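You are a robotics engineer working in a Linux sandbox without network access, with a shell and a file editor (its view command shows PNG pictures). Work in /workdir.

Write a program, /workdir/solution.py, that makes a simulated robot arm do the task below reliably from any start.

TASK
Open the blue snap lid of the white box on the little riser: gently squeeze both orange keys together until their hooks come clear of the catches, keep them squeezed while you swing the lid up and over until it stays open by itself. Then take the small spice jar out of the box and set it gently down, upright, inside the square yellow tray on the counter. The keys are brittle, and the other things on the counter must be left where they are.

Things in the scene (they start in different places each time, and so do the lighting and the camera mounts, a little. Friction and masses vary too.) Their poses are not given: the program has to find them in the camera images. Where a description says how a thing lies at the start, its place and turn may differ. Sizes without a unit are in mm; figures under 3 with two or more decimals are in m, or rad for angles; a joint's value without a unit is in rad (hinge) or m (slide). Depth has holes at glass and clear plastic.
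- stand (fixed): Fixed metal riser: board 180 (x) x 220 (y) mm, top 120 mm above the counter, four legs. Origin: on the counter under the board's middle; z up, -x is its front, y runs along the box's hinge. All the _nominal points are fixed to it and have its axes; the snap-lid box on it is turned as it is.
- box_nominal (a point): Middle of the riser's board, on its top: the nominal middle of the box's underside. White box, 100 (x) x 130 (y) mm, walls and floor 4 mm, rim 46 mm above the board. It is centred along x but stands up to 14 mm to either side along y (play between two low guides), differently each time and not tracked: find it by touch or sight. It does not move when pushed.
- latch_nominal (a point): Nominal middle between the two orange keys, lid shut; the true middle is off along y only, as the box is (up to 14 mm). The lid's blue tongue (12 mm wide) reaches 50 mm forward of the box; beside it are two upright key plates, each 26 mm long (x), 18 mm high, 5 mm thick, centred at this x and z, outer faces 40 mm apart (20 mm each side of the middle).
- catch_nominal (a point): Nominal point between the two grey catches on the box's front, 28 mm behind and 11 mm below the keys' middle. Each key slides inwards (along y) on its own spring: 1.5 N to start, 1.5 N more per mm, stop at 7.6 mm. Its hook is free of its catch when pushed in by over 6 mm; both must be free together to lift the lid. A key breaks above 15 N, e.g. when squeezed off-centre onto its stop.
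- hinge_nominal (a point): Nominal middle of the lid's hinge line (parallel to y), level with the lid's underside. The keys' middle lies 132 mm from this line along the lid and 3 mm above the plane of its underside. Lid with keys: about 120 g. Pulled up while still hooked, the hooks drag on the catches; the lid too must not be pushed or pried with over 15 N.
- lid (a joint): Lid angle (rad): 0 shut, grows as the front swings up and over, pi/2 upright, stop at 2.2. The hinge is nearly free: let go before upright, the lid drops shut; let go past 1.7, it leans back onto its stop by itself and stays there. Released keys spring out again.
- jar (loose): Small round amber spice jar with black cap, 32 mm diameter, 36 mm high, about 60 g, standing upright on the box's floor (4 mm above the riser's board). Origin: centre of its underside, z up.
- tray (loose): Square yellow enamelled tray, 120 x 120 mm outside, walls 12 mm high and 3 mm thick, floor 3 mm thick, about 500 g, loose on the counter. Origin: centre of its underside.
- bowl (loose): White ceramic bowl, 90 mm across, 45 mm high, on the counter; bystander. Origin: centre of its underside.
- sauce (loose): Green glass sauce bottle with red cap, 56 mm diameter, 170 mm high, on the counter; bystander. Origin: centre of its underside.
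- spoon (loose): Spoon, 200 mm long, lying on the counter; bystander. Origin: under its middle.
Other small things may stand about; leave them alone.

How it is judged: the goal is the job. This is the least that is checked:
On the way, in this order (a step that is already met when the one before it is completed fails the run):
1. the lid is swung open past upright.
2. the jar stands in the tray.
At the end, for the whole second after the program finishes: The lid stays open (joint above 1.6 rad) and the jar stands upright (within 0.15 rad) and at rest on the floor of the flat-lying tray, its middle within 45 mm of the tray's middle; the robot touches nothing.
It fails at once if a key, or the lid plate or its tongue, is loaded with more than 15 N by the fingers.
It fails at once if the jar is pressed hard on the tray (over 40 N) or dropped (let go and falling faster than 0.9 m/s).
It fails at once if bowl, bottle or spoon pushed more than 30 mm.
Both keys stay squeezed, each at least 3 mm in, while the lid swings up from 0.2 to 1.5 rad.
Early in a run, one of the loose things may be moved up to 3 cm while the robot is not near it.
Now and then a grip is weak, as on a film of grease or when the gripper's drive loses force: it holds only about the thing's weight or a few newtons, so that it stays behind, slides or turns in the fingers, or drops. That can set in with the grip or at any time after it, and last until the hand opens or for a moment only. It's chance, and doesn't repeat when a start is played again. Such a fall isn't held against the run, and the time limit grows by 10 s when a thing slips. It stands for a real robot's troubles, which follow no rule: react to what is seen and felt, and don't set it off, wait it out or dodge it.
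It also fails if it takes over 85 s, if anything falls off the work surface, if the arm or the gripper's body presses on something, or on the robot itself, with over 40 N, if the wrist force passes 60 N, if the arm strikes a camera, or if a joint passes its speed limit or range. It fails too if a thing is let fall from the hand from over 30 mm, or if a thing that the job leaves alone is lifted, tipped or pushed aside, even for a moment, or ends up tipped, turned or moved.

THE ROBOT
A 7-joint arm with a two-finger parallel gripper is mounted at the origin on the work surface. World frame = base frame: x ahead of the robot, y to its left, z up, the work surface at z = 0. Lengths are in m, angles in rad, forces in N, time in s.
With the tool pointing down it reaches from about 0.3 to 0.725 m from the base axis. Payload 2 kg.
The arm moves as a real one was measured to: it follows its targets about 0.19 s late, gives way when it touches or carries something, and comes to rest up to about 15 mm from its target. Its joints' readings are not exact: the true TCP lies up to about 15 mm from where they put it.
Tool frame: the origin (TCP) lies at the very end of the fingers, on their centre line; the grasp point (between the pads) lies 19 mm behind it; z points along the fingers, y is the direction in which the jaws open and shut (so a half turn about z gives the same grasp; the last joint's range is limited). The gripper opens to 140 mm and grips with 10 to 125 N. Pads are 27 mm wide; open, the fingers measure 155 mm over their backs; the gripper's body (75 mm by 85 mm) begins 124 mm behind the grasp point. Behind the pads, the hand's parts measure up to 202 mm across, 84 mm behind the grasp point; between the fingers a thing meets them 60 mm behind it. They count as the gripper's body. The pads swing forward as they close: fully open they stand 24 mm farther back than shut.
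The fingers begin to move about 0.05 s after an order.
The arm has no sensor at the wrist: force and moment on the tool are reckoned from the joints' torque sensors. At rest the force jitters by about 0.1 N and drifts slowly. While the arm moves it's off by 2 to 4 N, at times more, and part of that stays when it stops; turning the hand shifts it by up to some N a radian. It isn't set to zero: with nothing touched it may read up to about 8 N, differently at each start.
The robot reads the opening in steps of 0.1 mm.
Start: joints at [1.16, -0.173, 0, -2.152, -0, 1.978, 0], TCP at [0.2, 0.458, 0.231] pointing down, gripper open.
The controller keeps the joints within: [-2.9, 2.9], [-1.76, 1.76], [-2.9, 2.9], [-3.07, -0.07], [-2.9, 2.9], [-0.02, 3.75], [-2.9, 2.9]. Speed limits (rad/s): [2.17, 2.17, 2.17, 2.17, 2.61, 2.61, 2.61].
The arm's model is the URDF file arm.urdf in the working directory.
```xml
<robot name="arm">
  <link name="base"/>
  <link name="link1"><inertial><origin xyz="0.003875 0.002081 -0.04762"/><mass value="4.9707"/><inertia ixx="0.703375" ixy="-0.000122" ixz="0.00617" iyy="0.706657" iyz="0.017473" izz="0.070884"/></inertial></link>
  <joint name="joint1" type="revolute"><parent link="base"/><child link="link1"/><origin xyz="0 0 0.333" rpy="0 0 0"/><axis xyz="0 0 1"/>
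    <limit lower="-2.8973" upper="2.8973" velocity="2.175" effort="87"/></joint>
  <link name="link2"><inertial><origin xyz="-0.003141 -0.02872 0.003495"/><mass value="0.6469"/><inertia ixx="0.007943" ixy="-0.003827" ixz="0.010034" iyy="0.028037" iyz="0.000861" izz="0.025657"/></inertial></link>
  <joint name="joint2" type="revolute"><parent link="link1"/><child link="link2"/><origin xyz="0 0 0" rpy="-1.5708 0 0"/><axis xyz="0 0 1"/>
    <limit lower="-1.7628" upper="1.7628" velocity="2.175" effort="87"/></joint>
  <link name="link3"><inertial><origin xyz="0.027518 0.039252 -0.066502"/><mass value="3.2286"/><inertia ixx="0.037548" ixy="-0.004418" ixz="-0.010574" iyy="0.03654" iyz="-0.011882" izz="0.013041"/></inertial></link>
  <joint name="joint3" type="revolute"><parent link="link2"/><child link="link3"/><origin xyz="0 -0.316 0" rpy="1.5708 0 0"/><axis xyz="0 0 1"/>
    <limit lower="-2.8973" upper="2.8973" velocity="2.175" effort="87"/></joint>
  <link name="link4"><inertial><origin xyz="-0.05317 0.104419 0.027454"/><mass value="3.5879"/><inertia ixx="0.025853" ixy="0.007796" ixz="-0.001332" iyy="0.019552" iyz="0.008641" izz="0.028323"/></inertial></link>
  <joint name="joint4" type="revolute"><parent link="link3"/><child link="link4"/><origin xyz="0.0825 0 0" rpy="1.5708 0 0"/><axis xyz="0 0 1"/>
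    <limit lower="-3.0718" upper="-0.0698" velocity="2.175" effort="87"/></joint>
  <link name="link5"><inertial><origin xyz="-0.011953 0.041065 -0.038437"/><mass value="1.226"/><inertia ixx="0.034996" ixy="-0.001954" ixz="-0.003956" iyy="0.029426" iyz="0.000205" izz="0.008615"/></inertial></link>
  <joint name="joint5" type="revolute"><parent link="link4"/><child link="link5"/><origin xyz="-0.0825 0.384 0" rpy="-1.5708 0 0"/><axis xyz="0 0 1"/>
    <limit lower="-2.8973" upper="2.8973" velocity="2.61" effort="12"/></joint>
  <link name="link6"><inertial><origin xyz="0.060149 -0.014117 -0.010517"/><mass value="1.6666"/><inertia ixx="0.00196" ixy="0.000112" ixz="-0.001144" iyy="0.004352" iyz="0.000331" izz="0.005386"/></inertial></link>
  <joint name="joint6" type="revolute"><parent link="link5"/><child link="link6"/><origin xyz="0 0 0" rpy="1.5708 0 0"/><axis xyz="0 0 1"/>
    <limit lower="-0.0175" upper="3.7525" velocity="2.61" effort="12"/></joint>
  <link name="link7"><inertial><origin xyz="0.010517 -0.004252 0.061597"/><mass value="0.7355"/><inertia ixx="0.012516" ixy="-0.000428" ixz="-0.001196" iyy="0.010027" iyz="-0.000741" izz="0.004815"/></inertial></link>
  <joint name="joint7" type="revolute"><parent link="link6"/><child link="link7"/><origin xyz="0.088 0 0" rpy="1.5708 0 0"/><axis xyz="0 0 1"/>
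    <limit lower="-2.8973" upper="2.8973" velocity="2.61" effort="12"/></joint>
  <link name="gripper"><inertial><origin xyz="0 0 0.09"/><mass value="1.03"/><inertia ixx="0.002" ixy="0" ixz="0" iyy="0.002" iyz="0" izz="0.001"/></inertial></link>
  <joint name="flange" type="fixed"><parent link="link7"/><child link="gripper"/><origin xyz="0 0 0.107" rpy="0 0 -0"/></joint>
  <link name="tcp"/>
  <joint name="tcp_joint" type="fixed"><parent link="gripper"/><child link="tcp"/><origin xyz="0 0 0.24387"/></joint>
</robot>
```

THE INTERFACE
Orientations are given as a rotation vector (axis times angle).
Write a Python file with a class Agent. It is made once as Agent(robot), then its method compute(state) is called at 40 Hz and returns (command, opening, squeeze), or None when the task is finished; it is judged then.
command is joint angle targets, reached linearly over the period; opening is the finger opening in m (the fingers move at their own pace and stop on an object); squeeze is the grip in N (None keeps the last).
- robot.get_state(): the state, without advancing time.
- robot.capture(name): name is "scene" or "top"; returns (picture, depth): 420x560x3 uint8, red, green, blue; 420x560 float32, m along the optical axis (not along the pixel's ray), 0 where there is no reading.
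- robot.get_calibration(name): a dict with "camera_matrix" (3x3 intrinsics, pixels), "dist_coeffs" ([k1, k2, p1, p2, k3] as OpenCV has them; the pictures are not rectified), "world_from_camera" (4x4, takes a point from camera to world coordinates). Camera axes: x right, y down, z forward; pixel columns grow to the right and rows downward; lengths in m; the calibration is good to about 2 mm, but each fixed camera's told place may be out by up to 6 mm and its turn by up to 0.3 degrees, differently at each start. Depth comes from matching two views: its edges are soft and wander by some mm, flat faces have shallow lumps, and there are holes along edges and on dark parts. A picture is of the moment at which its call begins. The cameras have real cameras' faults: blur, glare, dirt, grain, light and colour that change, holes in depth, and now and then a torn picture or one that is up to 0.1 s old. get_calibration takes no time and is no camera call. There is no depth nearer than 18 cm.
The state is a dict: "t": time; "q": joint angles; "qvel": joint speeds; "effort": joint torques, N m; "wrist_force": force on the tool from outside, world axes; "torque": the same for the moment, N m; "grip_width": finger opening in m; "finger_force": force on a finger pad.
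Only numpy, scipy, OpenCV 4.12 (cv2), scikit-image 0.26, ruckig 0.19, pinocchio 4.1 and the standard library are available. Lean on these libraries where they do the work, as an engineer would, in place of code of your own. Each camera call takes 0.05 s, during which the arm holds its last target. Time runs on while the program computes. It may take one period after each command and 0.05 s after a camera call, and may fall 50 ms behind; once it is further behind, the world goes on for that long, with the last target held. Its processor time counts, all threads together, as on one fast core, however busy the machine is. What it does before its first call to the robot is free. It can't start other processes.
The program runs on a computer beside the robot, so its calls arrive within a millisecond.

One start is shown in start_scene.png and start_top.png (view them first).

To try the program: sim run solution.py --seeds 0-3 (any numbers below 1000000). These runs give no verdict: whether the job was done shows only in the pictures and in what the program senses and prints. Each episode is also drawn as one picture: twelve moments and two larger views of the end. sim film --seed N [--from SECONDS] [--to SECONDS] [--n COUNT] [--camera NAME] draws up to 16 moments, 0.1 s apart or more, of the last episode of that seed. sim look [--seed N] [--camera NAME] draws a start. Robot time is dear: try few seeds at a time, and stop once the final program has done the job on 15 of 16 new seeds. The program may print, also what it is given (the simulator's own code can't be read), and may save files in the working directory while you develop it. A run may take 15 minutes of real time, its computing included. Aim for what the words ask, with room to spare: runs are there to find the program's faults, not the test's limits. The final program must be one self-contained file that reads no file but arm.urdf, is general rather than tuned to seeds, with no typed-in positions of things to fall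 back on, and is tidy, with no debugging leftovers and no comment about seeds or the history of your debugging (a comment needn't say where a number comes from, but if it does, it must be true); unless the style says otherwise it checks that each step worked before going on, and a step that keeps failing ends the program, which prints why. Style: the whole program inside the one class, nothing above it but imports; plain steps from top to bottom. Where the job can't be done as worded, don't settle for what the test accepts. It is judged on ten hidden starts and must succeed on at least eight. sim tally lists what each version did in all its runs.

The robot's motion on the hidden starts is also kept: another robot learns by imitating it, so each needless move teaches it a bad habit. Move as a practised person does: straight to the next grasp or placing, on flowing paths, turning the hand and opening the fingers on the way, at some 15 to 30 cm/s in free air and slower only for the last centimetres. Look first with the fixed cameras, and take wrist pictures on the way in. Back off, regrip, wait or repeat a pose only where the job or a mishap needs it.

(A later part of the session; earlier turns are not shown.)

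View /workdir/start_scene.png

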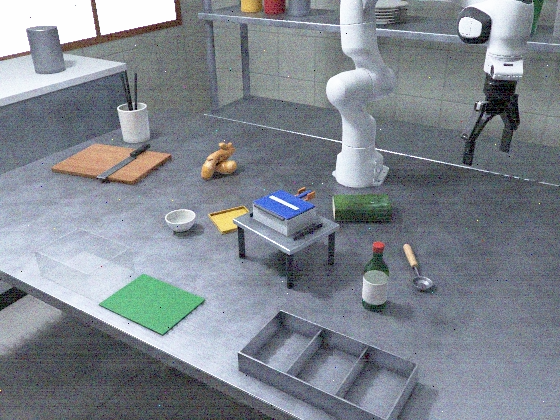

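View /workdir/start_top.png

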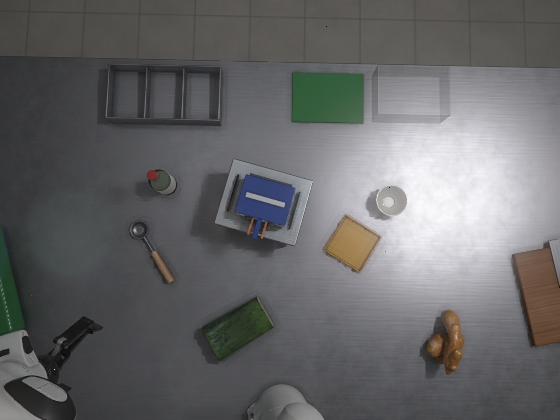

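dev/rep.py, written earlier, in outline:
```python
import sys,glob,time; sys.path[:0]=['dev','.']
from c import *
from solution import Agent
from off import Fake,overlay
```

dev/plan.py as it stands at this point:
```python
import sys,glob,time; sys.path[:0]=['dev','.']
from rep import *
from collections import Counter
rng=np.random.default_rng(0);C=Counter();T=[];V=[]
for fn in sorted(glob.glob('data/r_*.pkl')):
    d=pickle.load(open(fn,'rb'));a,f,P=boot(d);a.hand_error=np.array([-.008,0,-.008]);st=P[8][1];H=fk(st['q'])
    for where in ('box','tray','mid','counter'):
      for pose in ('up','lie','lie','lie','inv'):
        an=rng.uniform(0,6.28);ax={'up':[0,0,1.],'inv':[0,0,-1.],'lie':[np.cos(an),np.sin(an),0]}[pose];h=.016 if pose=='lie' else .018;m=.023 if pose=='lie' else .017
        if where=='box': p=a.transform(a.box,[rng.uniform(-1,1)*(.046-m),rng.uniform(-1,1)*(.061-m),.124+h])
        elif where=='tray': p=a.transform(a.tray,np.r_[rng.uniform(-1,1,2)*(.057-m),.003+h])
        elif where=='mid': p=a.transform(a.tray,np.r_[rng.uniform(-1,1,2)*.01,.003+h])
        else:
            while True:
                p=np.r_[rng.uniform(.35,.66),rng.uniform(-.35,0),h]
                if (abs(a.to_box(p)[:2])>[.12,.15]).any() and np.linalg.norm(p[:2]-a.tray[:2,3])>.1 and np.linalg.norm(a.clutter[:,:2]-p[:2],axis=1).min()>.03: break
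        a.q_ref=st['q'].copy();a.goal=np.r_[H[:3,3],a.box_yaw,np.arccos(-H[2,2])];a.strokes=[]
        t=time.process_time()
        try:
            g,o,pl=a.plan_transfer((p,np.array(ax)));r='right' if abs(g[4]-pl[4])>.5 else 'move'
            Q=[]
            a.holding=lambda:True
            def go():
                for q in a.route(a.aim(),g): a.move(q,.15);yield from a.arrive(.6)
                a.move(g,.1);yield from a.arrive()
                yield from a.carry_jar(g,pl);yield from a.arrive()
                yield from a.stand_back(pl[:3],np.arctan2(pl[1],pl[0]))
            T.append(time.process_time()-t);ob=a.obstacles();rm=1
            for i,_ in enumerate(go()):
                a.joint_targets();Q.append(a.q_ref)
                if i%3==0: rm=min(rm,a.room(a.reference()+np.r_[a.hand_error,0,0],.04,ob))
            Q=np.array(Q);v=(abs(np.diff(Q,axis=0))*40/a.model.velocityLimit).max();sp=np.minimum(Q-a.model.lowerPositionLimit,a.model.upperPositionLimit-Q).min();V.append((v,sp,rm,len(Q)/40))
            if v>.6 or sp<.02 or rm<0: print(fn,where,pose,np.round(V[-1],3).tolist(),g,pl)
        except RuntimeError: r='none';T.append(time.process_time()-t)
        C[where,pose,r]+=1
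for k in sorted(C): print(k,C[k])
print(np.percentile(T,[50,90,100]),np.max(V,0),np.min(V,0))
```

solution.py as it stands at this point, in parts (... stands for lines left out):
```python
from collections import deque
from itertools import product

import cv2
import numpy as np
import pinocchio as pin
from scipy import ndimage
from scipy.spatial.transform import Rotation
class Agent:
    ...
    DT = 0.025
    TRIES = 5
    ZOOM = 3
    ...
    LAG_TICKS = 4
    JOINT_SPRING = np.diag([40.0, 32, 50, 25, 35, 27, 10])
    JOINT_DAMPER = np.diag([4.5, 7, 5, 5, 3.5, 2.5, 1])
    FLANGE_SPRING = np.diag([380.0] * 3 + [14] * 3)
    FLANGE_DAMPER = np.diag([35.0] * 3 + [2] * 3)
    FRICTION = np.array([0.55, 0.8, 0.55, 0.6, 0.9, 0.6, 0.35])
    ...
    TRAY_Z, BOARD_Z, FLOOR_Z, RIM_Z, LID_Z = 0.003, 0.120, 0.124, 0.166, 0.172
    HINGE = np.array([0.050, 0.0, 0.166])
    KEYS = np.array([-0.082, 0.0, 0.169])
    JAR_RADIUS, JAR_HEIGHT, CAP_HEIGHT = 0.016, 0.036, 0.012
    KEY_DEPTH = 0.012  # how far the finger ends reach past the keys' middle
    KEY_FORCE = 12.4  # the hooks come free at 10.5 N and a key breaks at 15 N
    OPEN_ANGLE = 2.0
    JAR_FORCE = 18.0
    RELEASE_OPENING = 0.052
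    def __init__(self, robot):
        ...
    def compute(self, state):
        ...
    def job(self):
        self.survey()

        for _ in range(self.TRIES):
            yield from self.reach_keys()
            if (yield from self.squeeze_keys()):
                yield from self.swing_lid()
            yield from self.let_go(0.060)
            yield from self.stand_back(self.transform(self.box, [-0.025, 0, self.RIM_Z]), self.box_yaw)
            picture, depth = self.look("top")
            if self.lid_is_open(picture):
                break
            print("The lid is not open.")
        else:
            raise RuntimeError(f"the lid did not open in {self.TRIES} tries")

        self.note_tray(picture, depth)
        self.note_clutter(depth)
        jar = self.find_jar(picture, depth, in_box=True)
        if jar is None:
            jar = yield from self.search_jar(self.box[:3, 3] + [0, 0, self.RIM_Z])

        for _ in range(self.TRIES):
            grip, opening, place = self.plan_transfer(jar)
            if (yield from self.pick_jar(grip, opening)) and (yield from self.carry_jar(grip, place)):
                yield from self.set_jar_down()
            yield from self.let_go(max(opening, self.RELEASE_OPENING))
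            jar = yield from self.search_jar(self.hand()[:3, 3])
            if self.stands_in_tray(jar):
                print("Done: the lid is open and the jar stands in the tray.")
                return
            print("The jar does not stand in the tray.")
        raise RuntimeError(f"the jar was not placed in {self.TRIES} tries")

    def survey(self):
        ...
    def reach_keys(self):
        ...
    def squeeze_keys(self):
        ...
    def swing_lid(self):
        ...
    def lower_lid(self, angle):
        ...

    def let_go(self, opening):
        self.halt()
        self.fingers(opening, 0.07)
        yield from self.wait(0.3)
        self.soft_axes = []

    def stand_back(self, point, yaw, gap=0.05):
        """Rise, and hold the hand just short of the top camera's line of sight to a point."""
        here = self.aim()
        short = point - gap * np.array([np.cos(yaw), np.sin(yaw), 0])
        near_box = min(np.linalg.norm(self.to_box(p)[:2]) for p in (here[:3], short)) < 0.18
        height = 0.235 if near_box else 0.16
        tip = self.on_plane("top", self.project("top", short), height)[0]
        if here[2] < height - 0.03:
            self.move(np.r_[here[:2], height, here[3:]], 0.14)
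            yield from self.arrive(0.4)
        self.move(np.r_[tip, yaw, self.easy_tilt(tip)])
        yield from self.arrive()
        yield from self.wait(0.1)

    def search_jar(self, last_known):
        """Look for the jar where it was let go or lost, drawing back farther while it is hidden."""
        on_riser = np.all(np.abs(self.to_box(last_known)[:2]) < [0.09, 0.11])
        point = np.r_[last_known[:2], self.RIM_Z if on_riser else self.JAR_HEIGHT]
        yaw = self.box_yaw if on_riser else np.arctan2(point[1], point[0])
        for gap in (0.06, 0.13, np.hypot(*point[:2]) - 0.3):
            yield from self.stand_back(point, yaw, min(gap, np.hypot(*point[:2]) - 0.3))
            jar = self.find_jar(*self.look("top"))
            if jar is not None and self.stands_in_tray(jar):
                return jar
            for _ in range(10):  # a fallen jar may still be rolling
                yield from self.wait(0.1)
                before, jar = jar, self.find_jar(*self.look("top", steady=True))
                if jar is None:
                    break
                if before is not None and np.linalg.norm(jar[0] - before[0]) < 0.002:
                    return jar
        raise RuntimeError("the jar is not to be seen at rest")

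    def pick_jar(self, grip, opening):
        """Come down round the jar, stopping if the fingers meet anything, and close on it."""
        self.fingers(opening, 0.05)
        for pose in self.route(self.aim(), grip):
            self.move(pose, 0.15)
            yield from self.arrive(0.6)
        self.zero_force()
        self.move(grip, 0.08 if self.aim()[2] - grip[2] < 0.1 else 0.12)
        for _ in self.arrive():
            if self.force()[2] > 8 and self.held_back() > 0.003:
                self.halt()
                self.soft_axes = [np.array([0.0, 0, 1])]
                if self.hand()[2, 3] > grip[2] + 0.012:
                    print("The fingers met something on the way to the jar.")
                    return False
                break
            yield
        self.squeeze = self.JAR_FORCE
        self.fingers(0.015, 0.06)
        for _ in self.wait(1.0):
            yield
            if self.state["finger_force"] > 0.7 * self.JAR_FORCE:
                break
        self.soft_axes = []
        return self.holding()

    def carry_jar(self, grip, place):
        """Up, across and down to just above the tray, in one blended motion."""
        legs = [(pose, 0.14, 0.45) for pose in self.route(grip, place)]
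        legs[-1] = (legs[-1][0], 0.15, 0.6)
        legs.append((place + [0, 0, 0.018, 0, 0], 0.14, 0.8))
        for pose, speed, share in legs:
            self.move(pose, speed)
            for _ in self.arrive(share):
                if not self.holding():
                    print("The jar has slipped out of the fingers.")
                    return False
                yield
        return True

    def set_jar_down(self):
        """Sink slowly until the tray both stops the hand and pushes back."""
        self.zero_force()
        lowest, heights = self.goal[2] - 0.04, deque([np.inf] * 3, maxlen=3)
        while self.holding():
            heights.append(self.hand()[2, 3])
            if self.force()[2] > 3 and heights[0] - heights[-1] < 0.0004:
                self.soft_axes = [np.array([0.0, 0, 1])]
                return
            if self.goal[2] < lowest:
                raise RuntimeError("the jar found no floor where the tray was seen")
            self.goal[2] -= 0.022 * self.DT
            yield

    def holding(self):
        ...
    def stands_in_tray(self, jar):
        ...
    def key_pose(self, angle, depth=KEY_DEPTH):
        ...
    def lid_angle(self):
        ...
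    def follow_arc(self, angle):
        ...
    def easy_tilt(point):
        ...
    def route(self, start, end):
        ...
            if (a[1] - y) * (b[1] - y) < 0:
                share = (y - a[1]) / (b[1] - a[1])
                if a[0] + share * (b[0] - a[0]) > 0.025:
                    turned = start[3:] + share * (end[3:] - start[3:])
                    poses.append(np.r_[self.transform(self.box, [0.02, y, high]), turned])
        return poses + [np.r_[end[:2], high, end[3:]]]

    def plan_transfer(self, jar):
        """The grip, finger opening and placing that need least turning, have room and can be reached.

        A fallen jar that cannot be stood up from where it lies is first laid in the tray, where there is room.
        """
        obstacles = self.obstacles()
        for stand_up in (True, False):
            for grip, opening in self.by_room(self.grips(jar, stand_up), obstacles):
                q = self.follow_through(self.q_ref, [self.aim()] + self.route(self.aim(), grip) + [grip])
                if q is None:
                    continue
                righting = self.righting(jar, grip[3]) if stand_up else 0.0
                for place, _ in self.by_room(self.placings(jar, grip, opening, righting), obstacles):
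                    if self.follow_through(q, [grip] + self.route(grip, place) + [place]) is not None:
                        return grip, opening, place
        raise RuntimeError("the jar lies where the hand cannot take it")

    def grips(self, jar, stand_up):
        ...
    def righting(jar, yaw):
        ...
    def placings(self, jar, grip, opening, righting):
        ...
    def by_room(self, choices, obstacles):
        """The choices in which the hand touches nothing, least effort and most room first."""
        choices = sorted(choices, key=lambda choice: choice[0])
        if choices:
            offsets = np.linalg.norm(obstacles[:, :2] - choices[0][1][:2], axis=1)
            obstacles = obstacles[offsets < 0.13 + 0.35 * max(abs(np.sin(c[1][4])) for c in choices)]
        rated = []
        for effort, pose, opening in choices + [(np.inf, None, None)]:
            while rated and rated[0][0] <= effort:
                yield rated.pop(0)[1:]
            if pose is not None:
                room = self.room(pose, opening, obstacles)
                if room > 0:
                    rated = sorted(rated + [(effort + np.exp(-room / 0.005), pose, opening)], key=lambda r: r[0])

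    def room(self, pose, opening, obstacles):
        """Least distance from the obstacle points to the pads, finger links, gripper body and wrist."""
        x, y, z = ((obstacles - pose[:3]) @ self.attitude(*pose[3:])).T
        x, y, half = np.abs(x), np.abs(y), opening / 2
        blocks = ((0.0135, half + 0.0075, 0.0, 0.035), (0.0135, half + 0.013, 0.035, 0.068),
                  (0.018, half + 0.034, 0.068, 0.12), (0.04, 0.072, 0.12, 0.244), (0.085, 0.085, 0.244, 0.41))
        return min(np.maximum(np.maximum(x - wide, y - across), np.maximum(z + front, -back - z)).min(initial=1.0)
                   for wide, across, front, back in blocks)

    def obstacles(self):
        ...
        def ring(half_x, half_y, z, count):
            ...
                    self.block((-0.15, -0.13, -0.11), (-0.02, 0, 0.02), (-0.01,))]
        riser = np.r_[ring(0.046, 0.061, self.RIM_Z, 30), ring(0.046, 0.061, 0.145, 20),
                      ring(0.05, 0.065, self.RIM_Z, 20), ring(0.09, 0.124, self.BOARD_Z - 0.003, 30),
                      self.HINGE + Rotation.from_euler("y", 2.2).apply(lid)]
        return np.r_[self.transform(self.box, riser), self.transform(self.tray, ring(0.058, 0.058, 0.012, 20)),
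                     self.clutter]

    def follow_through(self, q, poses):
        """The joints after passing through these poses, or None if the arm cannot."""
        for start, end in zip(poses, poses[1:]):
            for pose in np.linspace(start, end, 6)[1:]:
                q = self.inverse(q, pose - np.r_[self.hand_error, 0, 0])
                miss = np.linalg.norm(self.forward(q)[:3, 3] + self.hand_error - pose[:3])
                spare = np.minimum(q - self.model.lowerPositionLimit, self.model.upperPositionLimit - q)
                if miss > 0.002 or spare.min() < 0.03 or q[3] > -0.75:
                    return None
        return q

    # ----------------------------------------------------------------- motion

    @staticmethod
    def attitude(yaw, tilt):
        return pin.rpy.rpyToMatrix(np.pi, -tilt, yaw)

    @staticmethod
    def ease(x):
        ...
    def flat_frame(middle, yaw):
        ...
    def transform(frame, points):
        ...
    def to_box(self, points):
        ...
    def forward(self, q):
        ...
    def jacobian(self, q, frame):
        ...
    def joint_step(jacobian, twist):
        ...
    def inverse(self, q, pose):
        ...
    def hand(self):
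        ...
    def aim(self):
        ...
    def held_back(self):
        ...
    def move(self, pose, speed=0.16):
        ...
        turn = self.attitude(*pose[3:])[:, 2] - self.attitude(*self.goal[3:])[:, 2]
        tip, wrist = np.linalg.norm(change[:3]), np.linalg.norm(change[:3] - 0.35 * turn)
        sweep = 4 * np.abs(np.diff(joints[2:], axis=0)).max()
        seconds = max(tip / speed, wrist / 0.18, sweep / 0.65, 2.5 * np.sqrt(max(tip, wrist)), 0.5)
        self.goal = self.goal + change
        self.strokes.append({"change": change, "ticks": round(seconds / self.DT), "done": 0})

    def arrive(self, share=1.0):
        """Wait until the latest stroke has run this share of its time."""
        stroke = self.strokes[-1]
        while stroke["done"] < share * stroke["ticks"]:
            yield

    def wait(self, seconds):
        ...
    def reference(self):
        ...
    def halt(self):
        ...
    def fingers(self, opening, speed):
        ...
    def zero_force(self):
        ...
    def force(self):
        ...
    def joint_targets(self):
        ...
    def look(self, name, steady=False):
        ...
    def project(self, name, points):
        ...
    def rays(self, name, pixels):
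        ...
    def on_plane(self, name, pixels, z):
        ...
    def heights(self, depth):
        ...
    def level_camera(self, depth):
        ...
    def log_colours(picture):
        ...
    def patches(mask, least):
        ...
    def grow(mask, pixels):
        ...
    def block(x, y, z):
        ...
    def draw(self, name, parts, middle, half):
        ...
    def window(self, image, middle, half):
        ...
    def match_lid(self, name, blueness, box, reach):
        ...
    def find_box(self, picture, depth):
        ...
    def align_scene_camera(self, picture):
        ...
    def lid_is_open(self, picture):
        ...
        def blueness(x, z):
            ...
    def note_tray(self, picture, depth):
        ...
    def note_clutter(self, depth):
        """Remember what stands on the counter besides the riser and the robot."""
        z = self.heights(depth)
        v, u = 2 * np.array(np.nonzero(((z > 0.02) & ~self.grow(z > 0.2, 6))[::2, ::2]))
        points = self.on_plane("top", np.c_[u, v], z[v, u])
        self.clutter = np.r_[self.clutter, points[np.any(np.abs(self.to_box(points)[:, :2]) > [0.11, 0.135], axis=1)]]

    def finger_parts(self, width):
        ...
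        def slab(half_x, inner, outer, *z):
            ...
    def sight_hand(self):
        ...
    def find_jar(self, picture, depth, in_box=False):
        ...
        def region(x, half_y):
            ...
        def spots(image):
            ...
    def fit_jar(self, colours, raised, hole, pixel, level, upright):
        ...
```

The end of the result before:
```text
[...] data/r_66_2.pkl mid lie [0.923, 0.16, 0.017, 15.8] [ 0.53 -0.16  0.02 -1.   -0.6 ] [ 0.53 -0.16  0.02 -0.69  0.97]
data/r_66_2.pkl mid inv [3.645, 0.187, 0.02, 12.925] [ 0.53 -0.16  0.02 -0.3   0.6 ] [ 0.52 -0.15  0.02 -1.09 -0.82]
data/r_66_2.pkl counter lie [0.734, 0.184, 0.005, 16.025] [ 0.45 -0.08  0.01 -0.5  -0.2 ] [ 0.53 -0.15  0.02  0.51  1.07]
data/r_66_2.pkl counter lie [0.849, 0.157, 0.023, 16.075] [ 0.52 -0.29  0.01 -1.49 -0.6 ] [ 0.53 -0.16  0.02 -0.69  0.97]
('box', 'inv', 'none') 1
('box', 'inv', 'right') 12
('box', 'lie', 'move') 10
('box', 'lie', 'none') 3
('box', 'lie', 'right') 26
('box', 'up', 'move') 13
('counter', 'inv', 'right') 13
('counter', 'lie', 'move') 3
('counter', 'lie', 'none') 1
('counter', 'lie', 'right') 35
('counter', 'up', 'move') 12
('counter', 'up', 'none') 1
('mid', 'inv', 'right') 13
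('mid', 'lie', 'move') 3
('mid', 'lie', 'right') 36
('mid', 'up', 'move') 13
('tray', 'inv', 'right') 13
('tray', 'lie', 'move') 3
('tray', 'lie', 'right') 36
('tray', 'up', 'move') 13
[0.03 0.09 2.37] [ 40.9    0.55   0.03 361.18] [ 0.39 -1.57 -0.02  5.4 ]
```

```bash
cd /workdir; python3 - <<'E'
s=open('solution.py').read()
def rep(a,b):
    global s
    assert s.count(a)==1,(s.count(a),a)
    s=s.replace(a,b)
def between(a,b,new):
    global s
    i=s.index(a);j=s.index(b,i);s=s[:i]+new+s[j:]
between("    def stand_back","            jar = self.find_jar(*self.look(\"top\"))",'''    def stand_back(self, point, yaw, gap=0.06):
        """Clear the top camera's view of a point."""
        yield from self.travel(self.way_back(self.aim(), point, yaw, gap), 0.4)
        yield from self.arrive()
        yield from self.wait(0.1)

    def search_jar(self, last_known):
        """Look for the jar where it was let go or lost, drawing back farther while it is hidden."""
        on_riser = np.all(np.abs(self.to_box(last_known)[:2]) < [0.09, 0.11])
        point = np.r_[last_known[:2], self.RIM_Z if on_riser else self.JAR_HEIGHT]
        yaw = self.box_yaw if on_riser else np.arctan2(point[1], point[0])
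        for gap in (0.06, 0.13, 0.3):
            yield from self.stand_back(point, yaw, gap)
''')
rep("self.transform(self.box, [-0.025, 0, self.RIM_Z])","self.transform(self.box, [-0.015, 0, self.RIM_Z])")
rep('''        for pose in self.route(self.aim(), grip):
            self.move(pose, 0.15)
            yield from self.arrive(0.6)
''','''        yield from self.travel(self.route(self.aim(), grip), 0.6)
''')
between("        legs = [(pose, 0.14, 0.45)","    def set_jar_down",'''        for poses, share in ((self.route(grip, place), 0.5), ([place + [0, 0, 0.018, 0, 0]], 0.8)):
            for _ in self.travel(poses, share):
                if not self.holding():
                    print("The jar has slipped out of the fingers.")
                    return False
                yield
        return True

''')
rep('''    def arrive(self, share=1.0):''','''    def travel(self, poses, share):
        """Pass by these poses, leaving each stroke at this share of its time, or late if the hand turns far."""
        turn = np.abs(poses[-1][3:] - self.goal[3:]) / [1.3, 0.55]
        for pose in poses:
            self.move(pose, 0.15)
            yield from self.arrive(share if turn.max() < 1 else 0.85)

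    def arrive(self, share=1.0):''')
rep('''    def plan_transfer(self, jar):''','''    def way_back(self, start, point, yaw, gap=0.06):
        """Poses that rise, and end a gap short of the top camera's line of sight to a point."""
        gap = min(gap, np.hypot(*point[:2]) - 0.3)
        short = point - gap * np.array([np.cos(yaw), np.sin(yaw), 0])
        near_box = min(np.linalg.norm(self.to_box(p)[:2]) for p in (start[:3], short)) < 0.18
        height = 0.235 if near_box else 0.16
        tip = self.on_plane("top", self.project("top", short), height)[0]
        poses = [np.r_[start[:2], height, start[3:]]] if start[2] < height - 0.03 else []
        return poses + [np.r_[tip, yaw, self.easy_tilt(tip)]]

    def plan_transfer(self, jar):''')
between("        obstacles = self.obstacles()\n",'        raise RuntimeError("the jar lies where','''        obstacles, tray = self.obstacles(), self.tray[:3, 3]
        for stand_up in (True, False):
            for grip, opening in islice(self.by_room(self.grips(jar, stand_up), obstacles), 60):
                q = self.rehearse(self.q_ref, [self.aim(), *self.route(self.aim(), grip), grip], opening, obstacles)
                if q is None:
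                    continue
                righting = self.righting(jar, grip[3]) if stand_up else 0.0
                for place, _ in self.by_room(self.placings(jar, grip, opening, righting), obstacles):
                    back = self.way_back(place, tray, np.arctan2(tray[1], tray[0]))
                    if self.rehearse(q, [grip, *self.route(grip, place), place, *back], 0.036, obstacles) is not None:
                        return grip, opening, place
''')
rep("from itertools import product","from itertools import islice, product")
between("    def follow_through","    # ----------------------------------------------------------------- motion",'''    def rehearse(self, q, poses, opening, obstacles):
        """The joints after passing through these poses; None if the arm would hit, stretch or whip its wrist."""
        for start, end in zip(poses, poses[1:]):
            count = int(max(np.linalg.norm(end[:3] - start[:3]) / 0.03, np.abs(end[3:] - start[3:]).max() / 0.1)) + 2
            for pose in np.linspace(start, end, count)[1:]:
                before, q = q, self.inverse(q, pose - np.r_[self.hand_error, 0, 0])
                spare = np.minimum(q - self.model.lowerPositionLimit, self.model.upperPositionLimit - q)
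                if np.abs(q - before).max() > 0.3 or spare.min() < 0.03 or q[3] > -0.75:
                    return None
                if self.room(pose, opening, obstacles) <= 0:
                    return None
        return q

''')
between("        if choices:\n","        rated = []","")
rep('''        x, y, z = ((obstacles - pose[:3]) @ self.attitude(*pose[3:])).T
        x, y, half = np.abs(x), np.abs(y), opening / 2
''','''        x, y, z = self.attitude(*pose[3:]).T @ (obstacles - pose[:3]).T
        near = (np.abs(x) < 0.11) & (np.abs(y) < 0.11) & (z < 0.03)
        x, y, z, half = np.abs(x[near]), np.abs(y[near]), z[near], opening / 2
''')
rep("        self.clutter = np.r_[self.clutter, points[np.any(np.abs(self.to_box(points)[:, :2]) > [0.11, 0.135], axis=1)]]",
'''        off_riser = np.any(np.abs(self.to_box(points)[:, :2]) > [0.11, 0.135], axis=1)
        self.clutter = np.r_[self.clutter, points[off_riser & (np.hypot(*points.T[:2]) < 0.9)]]''')
open('solution.py','w').write(s)
E
sed -i 's/for q in a.route(a.aim(),g): a.move(q,.15);yield from a.arrive(.6)/yield from a.travel(a.route(a.aim(),g),.6)/; s/if v>.6 or/if v>.65 or/' dev/plan.py; OMP_NUM_THREADS=1 python3 dev/plan.py
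```

```text
data/r_55_10.pkl tray inv [4.375, 0.182, 0.02, 14.975] [ 0.56 -0.2   0.02 -0.35  0.6 ] [ 0.55 -0.19  0.01 -1.55 -0.97]
data/r_55_10.pkl mid lie [5.846, 0.205, 0.015, 14.65] [ 0.55 -0.19  0.02 -1.33 -0.8 ] [ 0.55 -0.2   0.02 -0.35  0.62]
data/r_55_10.pkl counter lie [6.079, 0.225, 0.006, 14.3] [ 0.38 -0.21  0.01 -0.54 -0.8 ] [ 0.55 -0.2   0.02 -0.35  0.62]
data/r_55_10.pkl counter lie [5.591, 0.194, 0.027, 14.825] [ 0.53 -0.33  0.01 -1.99 -0.8 ] [ 0.55 -0.2   0.02 -0.35  0.62]
data/r_55_10.pkl counter inv [2.052, -0.037, 0.024, 216.75] [ 0.67 -0.23  0.02 -0.33  0.8 ] [ 0.55 -0.2   0.01 -1.15 -0.62]
data/r_58_5.pkl counter lie [0.758, 0.366, 0.004, 14.3] [ 0.57 -0.14  0.01  0.72  0.6 ] [ 0.64 -0.34  0.01  1.14 -0.67]
data/r_62_9.pkl counter lie [1.824, 0.213, 0.025, 13.4] [ 0.43 -0.35  0.01  0.51 -0.8 ] [ 0.53 -0.17  0.02 -0.31  0.62]
data/r_63_10.pkl tray inv [3.392, 0.203, 0.012, 14.7] [ 0.53 -0.28  0.02 -0.49  0.6 ] [ 0.5  -0.28  0.01 -2.12 -0.97]
data/r_63_12.pkl box lie [0.436, 0.519, -0.001, 8.2] [0.61 0.1  0.13 0.55 0.  ] [ 0.64 -0.25  0.01 -0.38  0.  ]
data/r_63_13.pkl counter lie [0.684, 0.303, 0.008, 11.45] [ 0.53 -0.05  0.01 -0.45 -0.6 ] [ 0.64 -0.25  0.02 -0.38  0.67]
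data/r_63_19.pkl mid inv [2.174, 0.155, 0.017, 12.975] [ 0.48 -0.23  0.02 -0.46  0.6 ] [ 0.46 -0.23  0.01  0.34 -0.97]
data/r_64_0.pkl box lie [0.466, 0.193, -0.0, 7.325] [0.63 0.03 0.14 1.14 0.15] [ 0.39 -0.14  0.02 -0.33  0.15]
data/r_64_0.pkl counter inv [1.433, 0.121, 0.018, 11.6] [ 0.51 -0.06  0.01 -0.11  0.6 ] [ 0.39 -0.13  0.01 -0.73 -0.97]
data/r_66_2.pkl box lie [0.458, 0.25, -0.0, 13.025] [0.66 0.04 0.14 0.83 0.2 ] [ 0.53 -0.15  0.02 -1.89 -1.07]
data/r_66_2.pkl tray lie [2.17, 0.182, 0.001, 11.425] [ 0.55 -0.18  0.02 -1.48 -0.8 ] [ 0.52 -0.16  0.01 -0.29  0.62]
data/r_66_2.pkl mid inv [4.5, 0.187, 0.02, 12.275] [ 0.53 -0.16  0.02 -0.3   0.6 ] [ 0.52 -0.15  0.02 -1.09 -0.82]
('box', 'inv', 'none') 1
('box', 'inv', 'right') 12
('box', 'lie', 'move') 16
('box', 'lie', 'none') 3
('box', 'lie', 'right') 20
('box', 'up', 'move') 13
('counter', 'inv', 'none') 1
('counter', 'inv', 'right') 12
('counter', 'lie', 'move') 8
('counter', 'lie', 'none') 2
('counter', 'lie', 'right') 29
('counter', 'up', 'move') 12
('counter', 'up', 'none') 1
('mid', 'inv', 'right') 13
('mid', 'lie', 'move') 10
('mid', 'lie', 'right') 29
('mid', 'up', 'move') 13
('tray', 'inv', 'right') 13
('tray', 'lie', 'move') 9
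('tray', 'lie', 'right') 30
('tray', 'up', 'move') 13
[0.06 0.41 4.95] [  6.08   0.52   0.03 216.75] [ 0.38 -0.04 -0.    5.15]
```

```bash
cd /workdir; cat > dev/plan2.py <<'E'
import sys,glob,time; sys.path[:0]=['dev','.']
from rep import *
for fn in ('55_10','63_10','52_-2','58_5'):
    d=pickle.load(open(f'data/r_{fn}.pkl','rb'));a,f,P=boot(d);a.hand_error=np.array([-.008,0,-.008]);st=P[8][1];H=fk(st['q'])
    b=np.arctan2(a.tray[1,3],a.tray[0,3]);print(fn,a.tray[:2,3])
    for an in np.arange(-3,3.1,.5):
        a.q_ref=st['q'].copy();a.q_past.extend([a.q_ref]*5);a.goal=np.r_[H[:3,3],a.box_yaw,np.arccos(-H[2,2])];a.strokes=[]
        p=a.tray[:3,3]+[0,0,.019]
        try: g,o,pl=a.plan_transfer((p,np.array([np.cos(b+an),np.sin(b+an),0])))
        except RuntimeError: print(an,'none');continue
        a.holding=lambda:True;ph=[0]
        def go():
            yield from a.travel(a.route(a.aim(),g),.6)
            a.move(g,.1);yield from a.arrive();ph[0]=1
            yield from a.carry_jar(g,pl);yield from a.arrive();ph[0]=2
            yield from a.stand_back(pl[:3],np.arctan2(pl[1],pl[0]))
        Q=[];S=[];Ph=[]
        for _ in go():
            a.joint_targets();Q.append(a.q_ref);Ph.append(ph[0]);S.append(np.linalg.svd(a.jacobian(a.q_ref,a.tcp)*np.sqrt([1,1,.05,1,1,1,1]))[1][-1])
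        v=(abs(np.diff(Q,axis=0))*40/a.model.velocityLimit).max(1);i=v.argmax()
        print(' ',an,g[3:]-[b,0],pl[3:]-[b,0],'v %.2f ph %d smin %.3f'%(v[i],Ph[i],min(S)),Q[i],len(Q)/40)
E
OMP_NUM_THREADS=1 python3 dev/plan2.py
```

```text
55_10 [ 0.55 -0.2 ]
  -3.0 [0.14 0.4 ] [-1.2  -1.02] v 0.56 ph 1 smin 0.056 [-0.32  0.36 -0.09 -1.46  0.12  1.59  0.38] 13.3
  -2.5 [0.64 0.8 ] [ 0.8  -0.62] v 0.50 ph 2 smin 0.064 [-0.15  0.16 -0.16 -1.9  -0.03  1.94 -0.39] 13.275
  -2.0 [1.14 0.8 ] [-1.2  -0.77] v 0.50 ph 2 smin 0.090 [-0.19  0.07 -0.15 -2.03  0.05  2.04  0.51] 16.225
  -1.5 [-1.5 -0.8] [0.   0.62] v 5.63 ph 1 smin 0.007 [-0.44 -0.06 -0.01 -2.69 -0.53  3.26  0.44] 14.85
  -1.0 [-1.  -0.8] [0.   0.62] v 5.85 ph 1 smin 0.007 [-0.51 -0.04  0.02 -2.66 -0.72  3.27  0.6 ] 14.475
  -0.5 [-0.5 -0.4] [1.6  0.87] v 0.48 ph 1 smin 0.095 [-0.37 -0.12 -0.08 -2.2   0.33  2.29 -1.04] 20.4
  0.0 [-0.    0.15] [0.   0.15] v 0.51 ph 2 smin 0.126 [-0.25 -0.18 -0.08 -2.44 -0.04  2.55  0.05] 7.0
  0.5 [ 0.5 -0.4] [1.6  0.87] v 0.50 ph 1 smin 0.095 [-0.38 -0.   -0.09 -2.02  0.3   2.1  -1.35] 18.45
  1.0 [ 1.  -0.6] [0.8  0.67] v 0.52 ph 0 smin 0.096 [-0.01 -0.02 -0.08 -1.96 -0.06  1.86 -0.57] 13.225
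  1.5 [ 1.5 -0.4] [1.6  0.87] v 0.44 ph 0 smin 0.095 [-0.01 -0.24 -0.09 -2.23  0.08  2.09 -0.77] 16.375
  2.0 [-1.14  0.6 ] [-1.2  -0.97] v 0.50 ph 2 smin 0.090 [-0.37  0.15  0.01 -1.9   0.08  1.91  0.48] 14.475
  2.5 [-0.64  0.6 ] [-1.2  -0.97] v 0.50 ph 2 smin 0.089 [-0.36  0.16 -0.01 -1.89  0.09  1.9   0.48] 13.975
  3.0 [-0.14  0.4 ] [-1.2  -1.02] v 0.51 ph 2 smin 0.058 [-0.31  0.18 -0.06 -1.86  0.11  1.87  0.47] 12.85
63_10 [ 0.49 -0.28]
  -3.0 [0.14 0.4 ] [-1.2  -1.02] v 0.54 ph 1 smin 0.050 [-0.47  0.26 -0.1  -1.6   0.1   1.67  0.36] 14.125
  -2.5 [0.64 0.6 ] [-1.2  -0.97] v 0.52 ph 2 smin 0.075 [-0.37  0.11 -0.16 -1.96  0.1   1.93  0.46] 17.6
  -2.0 [1.14 0.4 ] [-1.6  -1.02] v 0.48 ph 0 smin 0.082 [-0.01 -0.42 -0.07 -2.59 -0.05  2.63  0.03] 17.875
  -1.5 [-1.5 -0.8] [0.   0.62] v 4.86 ph 2 smin 0.003 [-1.05 -0.07  0.46 -2.78 -0.43  3.31  0.38] 16.35
  -1.0 [-1.  -0.8] [0.   0.62] v 3.51 ph 2 smin 0.005 [-0.9  -0.07  0.34 -2.77 -0.26  3.32  0.23] 13.55
  -0.5 [-0.5 -0.4] [1.6  0.87] v 0.48 ph 1 smin 0.103 [-0.56 -0.16 -0.06 -2.25  0.33  2.29 -1.04] 20.3
  0.0 [ 0.  -0.4] [1.6  0.87] v 0.49 ph 1 smin 0.094 [-0.57 -0.11 -0.06 -2.16  0.32  2.2  -1.18] 19.225
  0.5 [ 0.5 -0.6] [-0.8   0.82] v 0.46 ph 2 smin 0.040 [-0.43 -0.38 -0.05 -2.76 -0.81  2.87  1.06] 17.675
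  1.0 [ 1.  -0.8] [0.   0.62] v 3.04 ph 2 smin 0.006 [-0.78 -0.08  0.23 -2.77 -0.23  3.31  0.2 ] 13.925
  1.5 [ 1.5 -0.6] [-0.8   0.82] v 0.46 ph 2 smin 0.095 [-0.45 -0.38 -0.03 -2.76 -0.8   2.88  1.05] 21.225
  2.0 [-1.14  0.8 ] [-1.2  -0.77] v 0.50 ph 2 smin 0.123 [-0.46  0.01 -0.04 -2.09  0.03  2.06  0.51] 12.175
  2.5 [-0.64  0.8 ] [-1.2  -0.77] v 0.50 ph 2 smin 0.122 [-0.44  0.01 -0.05 -2.09  0.03  2.06  0.51] 13.475
  3.0 [-0.14  0.4 ] [-1.2  -1.02] v 0.51 ph 2 smin 0.051 [-0.45  0.13 -0.08 -1.93  0.11  1.9   0.46] 13.225
52_-2 [ 0.39 -0.21]
  -3.0 [0.14 0.2 ] [-0.4  -1.07] v 0.48 ph 1 smin 0.066 [-0.43  0.19 -0.09 -1.72  0.07  1.43  0.1 ] 12.55
  -2.5 [0.64 0.4 ] [ 0.   -1.02] v 0.47 ph 0 smin 0.050 [-0.14 -0.75 -0.08 -2.78 -0.09  2.44  0.07] 16.625
  -2.0 [1.14 0.6 ] [ 0.   -0.97] v 0.49 ph 0 smin 0.067 [-0.18 -0.82 -0.12 -2.88  0.09  2.54 -0.36] 17.775
  -1.5 [-1.5 -0.8] [0.8  0.77] v 0.49 ph 1 smin 0.102 [-0.64 -0.42 -0.21 -2.85  1.13  2.47 -2.05] 18.925
  -1.0 [-1.  -0.8] [0.8  0.77] v 0.47 ph 1 smin 0.103 [-0.65 -0.39 -0.19 -2.85  1.16  2.46 -2.09] 18.0
  -0.5 [-0.5 -0.8] [0.8  0.77] v 0.46 ph 2 smin 0.104 [-0.66 -0.31 -0.18 -2.84  1.25  2.47 -2.21] 16.925
  0.0 [ 0.  -0.8] [0.8  0.77] v 0.46 ph 2 smin 0.104 [-0.67 -0.31 -0.17 -2.84  1.26  2.46 -2.21] 15.925
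  0.5 [0.5  0.15] [0.   0.15] v 0.47 ph 1 smin 0.155 [-0.39 -0.47 -0.1  -2.5  -0.01  2.18 -0.26] 7.475
  1.0 [-0.57  0.15] [0.   0.15] v 0.46 ph 1 smin 0.174 [-0.37 -0.47 -0.07 -2.49 -0.1   2.16  0.41] 6.8
  1.5 [-0.07  0.15] [0.   0.15] v 0.46 ph 0 smin 0.170 [-0.04 -0.6  -0.04 -2.61 -0.22  2.26  0.65] 6.525
  2.0 [-1.14  0.2 ] [-0.4  -1.07] v 0.42 ph 2 smin 0.068 [-0.48  0.21 -0.06 -1.87  0.11  1.53  0.16] 13.05
  2.5 [-0.64  0.2 ] [-0.4  -1.07] v 0.42 ph 2 smin 0.067 [-0.47  0.21 -0.07 -1.87  0.11  1.53  0.16] 12.725
  3.0 [-0.14  0.2 ] [-0.4  -1.07] v 0.45 ph 1 smin 0.066 [-0.48  0.19 -0.09 -1.73  0.11  1.43  0.19] 12.425
58_5 [ 0.64 -0.32]
  -3.0 [0.14 0.15] [0.   0.15] v 0.46 ph 2 smin 0.120 [-0.38  0.19 -0.07 -1.98  0.01  2.47  0.01] 8.25
  -2.5 [0.64 0.8 ] [ 1.6  -0.47] v 0.45 ph 0 smin 0.067 [-0.1  -0.28 -0.15 -2.6   0.51  2.97 -0.68] 15.825
  -2.0 [1.14 0.6 ] [ 1.6  -0.67] v 0.50 ph 2 smin 0.056 [-0.32  0.48 -0.17 -1.45  0.05  1.89 -0.76] 14.575
  -1.5 [-1.5 -0.6] [-1.6   0.82] v 0.42 ph 0 smin 0.052 [-0.41  0.4  -0.04 -1.42  0.25  1.68  0.99] 17.125
  -1.0 [0.57 0.15] [0.   0.15] v 0.46 ph 1 smin 0.119 [-0.41  0.4  -0.08 -1.48  0.09  2.02 -0.37] 8.775
  -0.5 [-0.5   0.15] [0.   0.15] v 0.46 ph 1 smin 0.120 [-0.41  0.4  -0.04 -1.49 -0.03  2.03  0.29] 8.425
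  0.0 [-0.    0.15] [0.   0.15] v 0.46 ph 2 smin 0.120 [-0.38  0.19 -0.06 -1.98  0.01  2.47  0.02] 8.225
  0.5 [0.5  0.15] [0.   0.15] v 0.47 ph 1 smin 0.120 [-0.41  0.4  -0.08 -1.49  0.08  2.03 -0.31] 8.65
  1.0 [-0.57  0.15] [0.   0.15] v 0.46 ph 1 smin 0.120 [-0.41  0.4  -0.04 -1.48 -0.04  2.02  0.35] 8.475
  1.5 [-0.07  0.15] [0.   0.15] v 0.46 ph 2 smin 0.120 [-0.39  0.19 -0.06 -1.98  0.01  2.47  0.02] 8.225
  2.0 [-1.14  0.6 ] [-1.6  -0.82] v 0.56 ph 2 smin 0.046 [-0.48  0.53  0.   -1.36  0.09  1.79  0.73] 13.0
  2.5 [-0.64  0.6 ] [-1.6  -0.67] v 0.55 ph 1 smin 0.041 [-0.42  0.55 -0.02 -1.2  -0.05  1.78  1.08] 12.95
  3.0 [-0.14  0.8 ] [-1.6  -0.47] v 0.52 ph 2 smin 0.052 [-0.4   0.33 -0.02 -1.69 -0.06  2.08  0.78] 15.85
```

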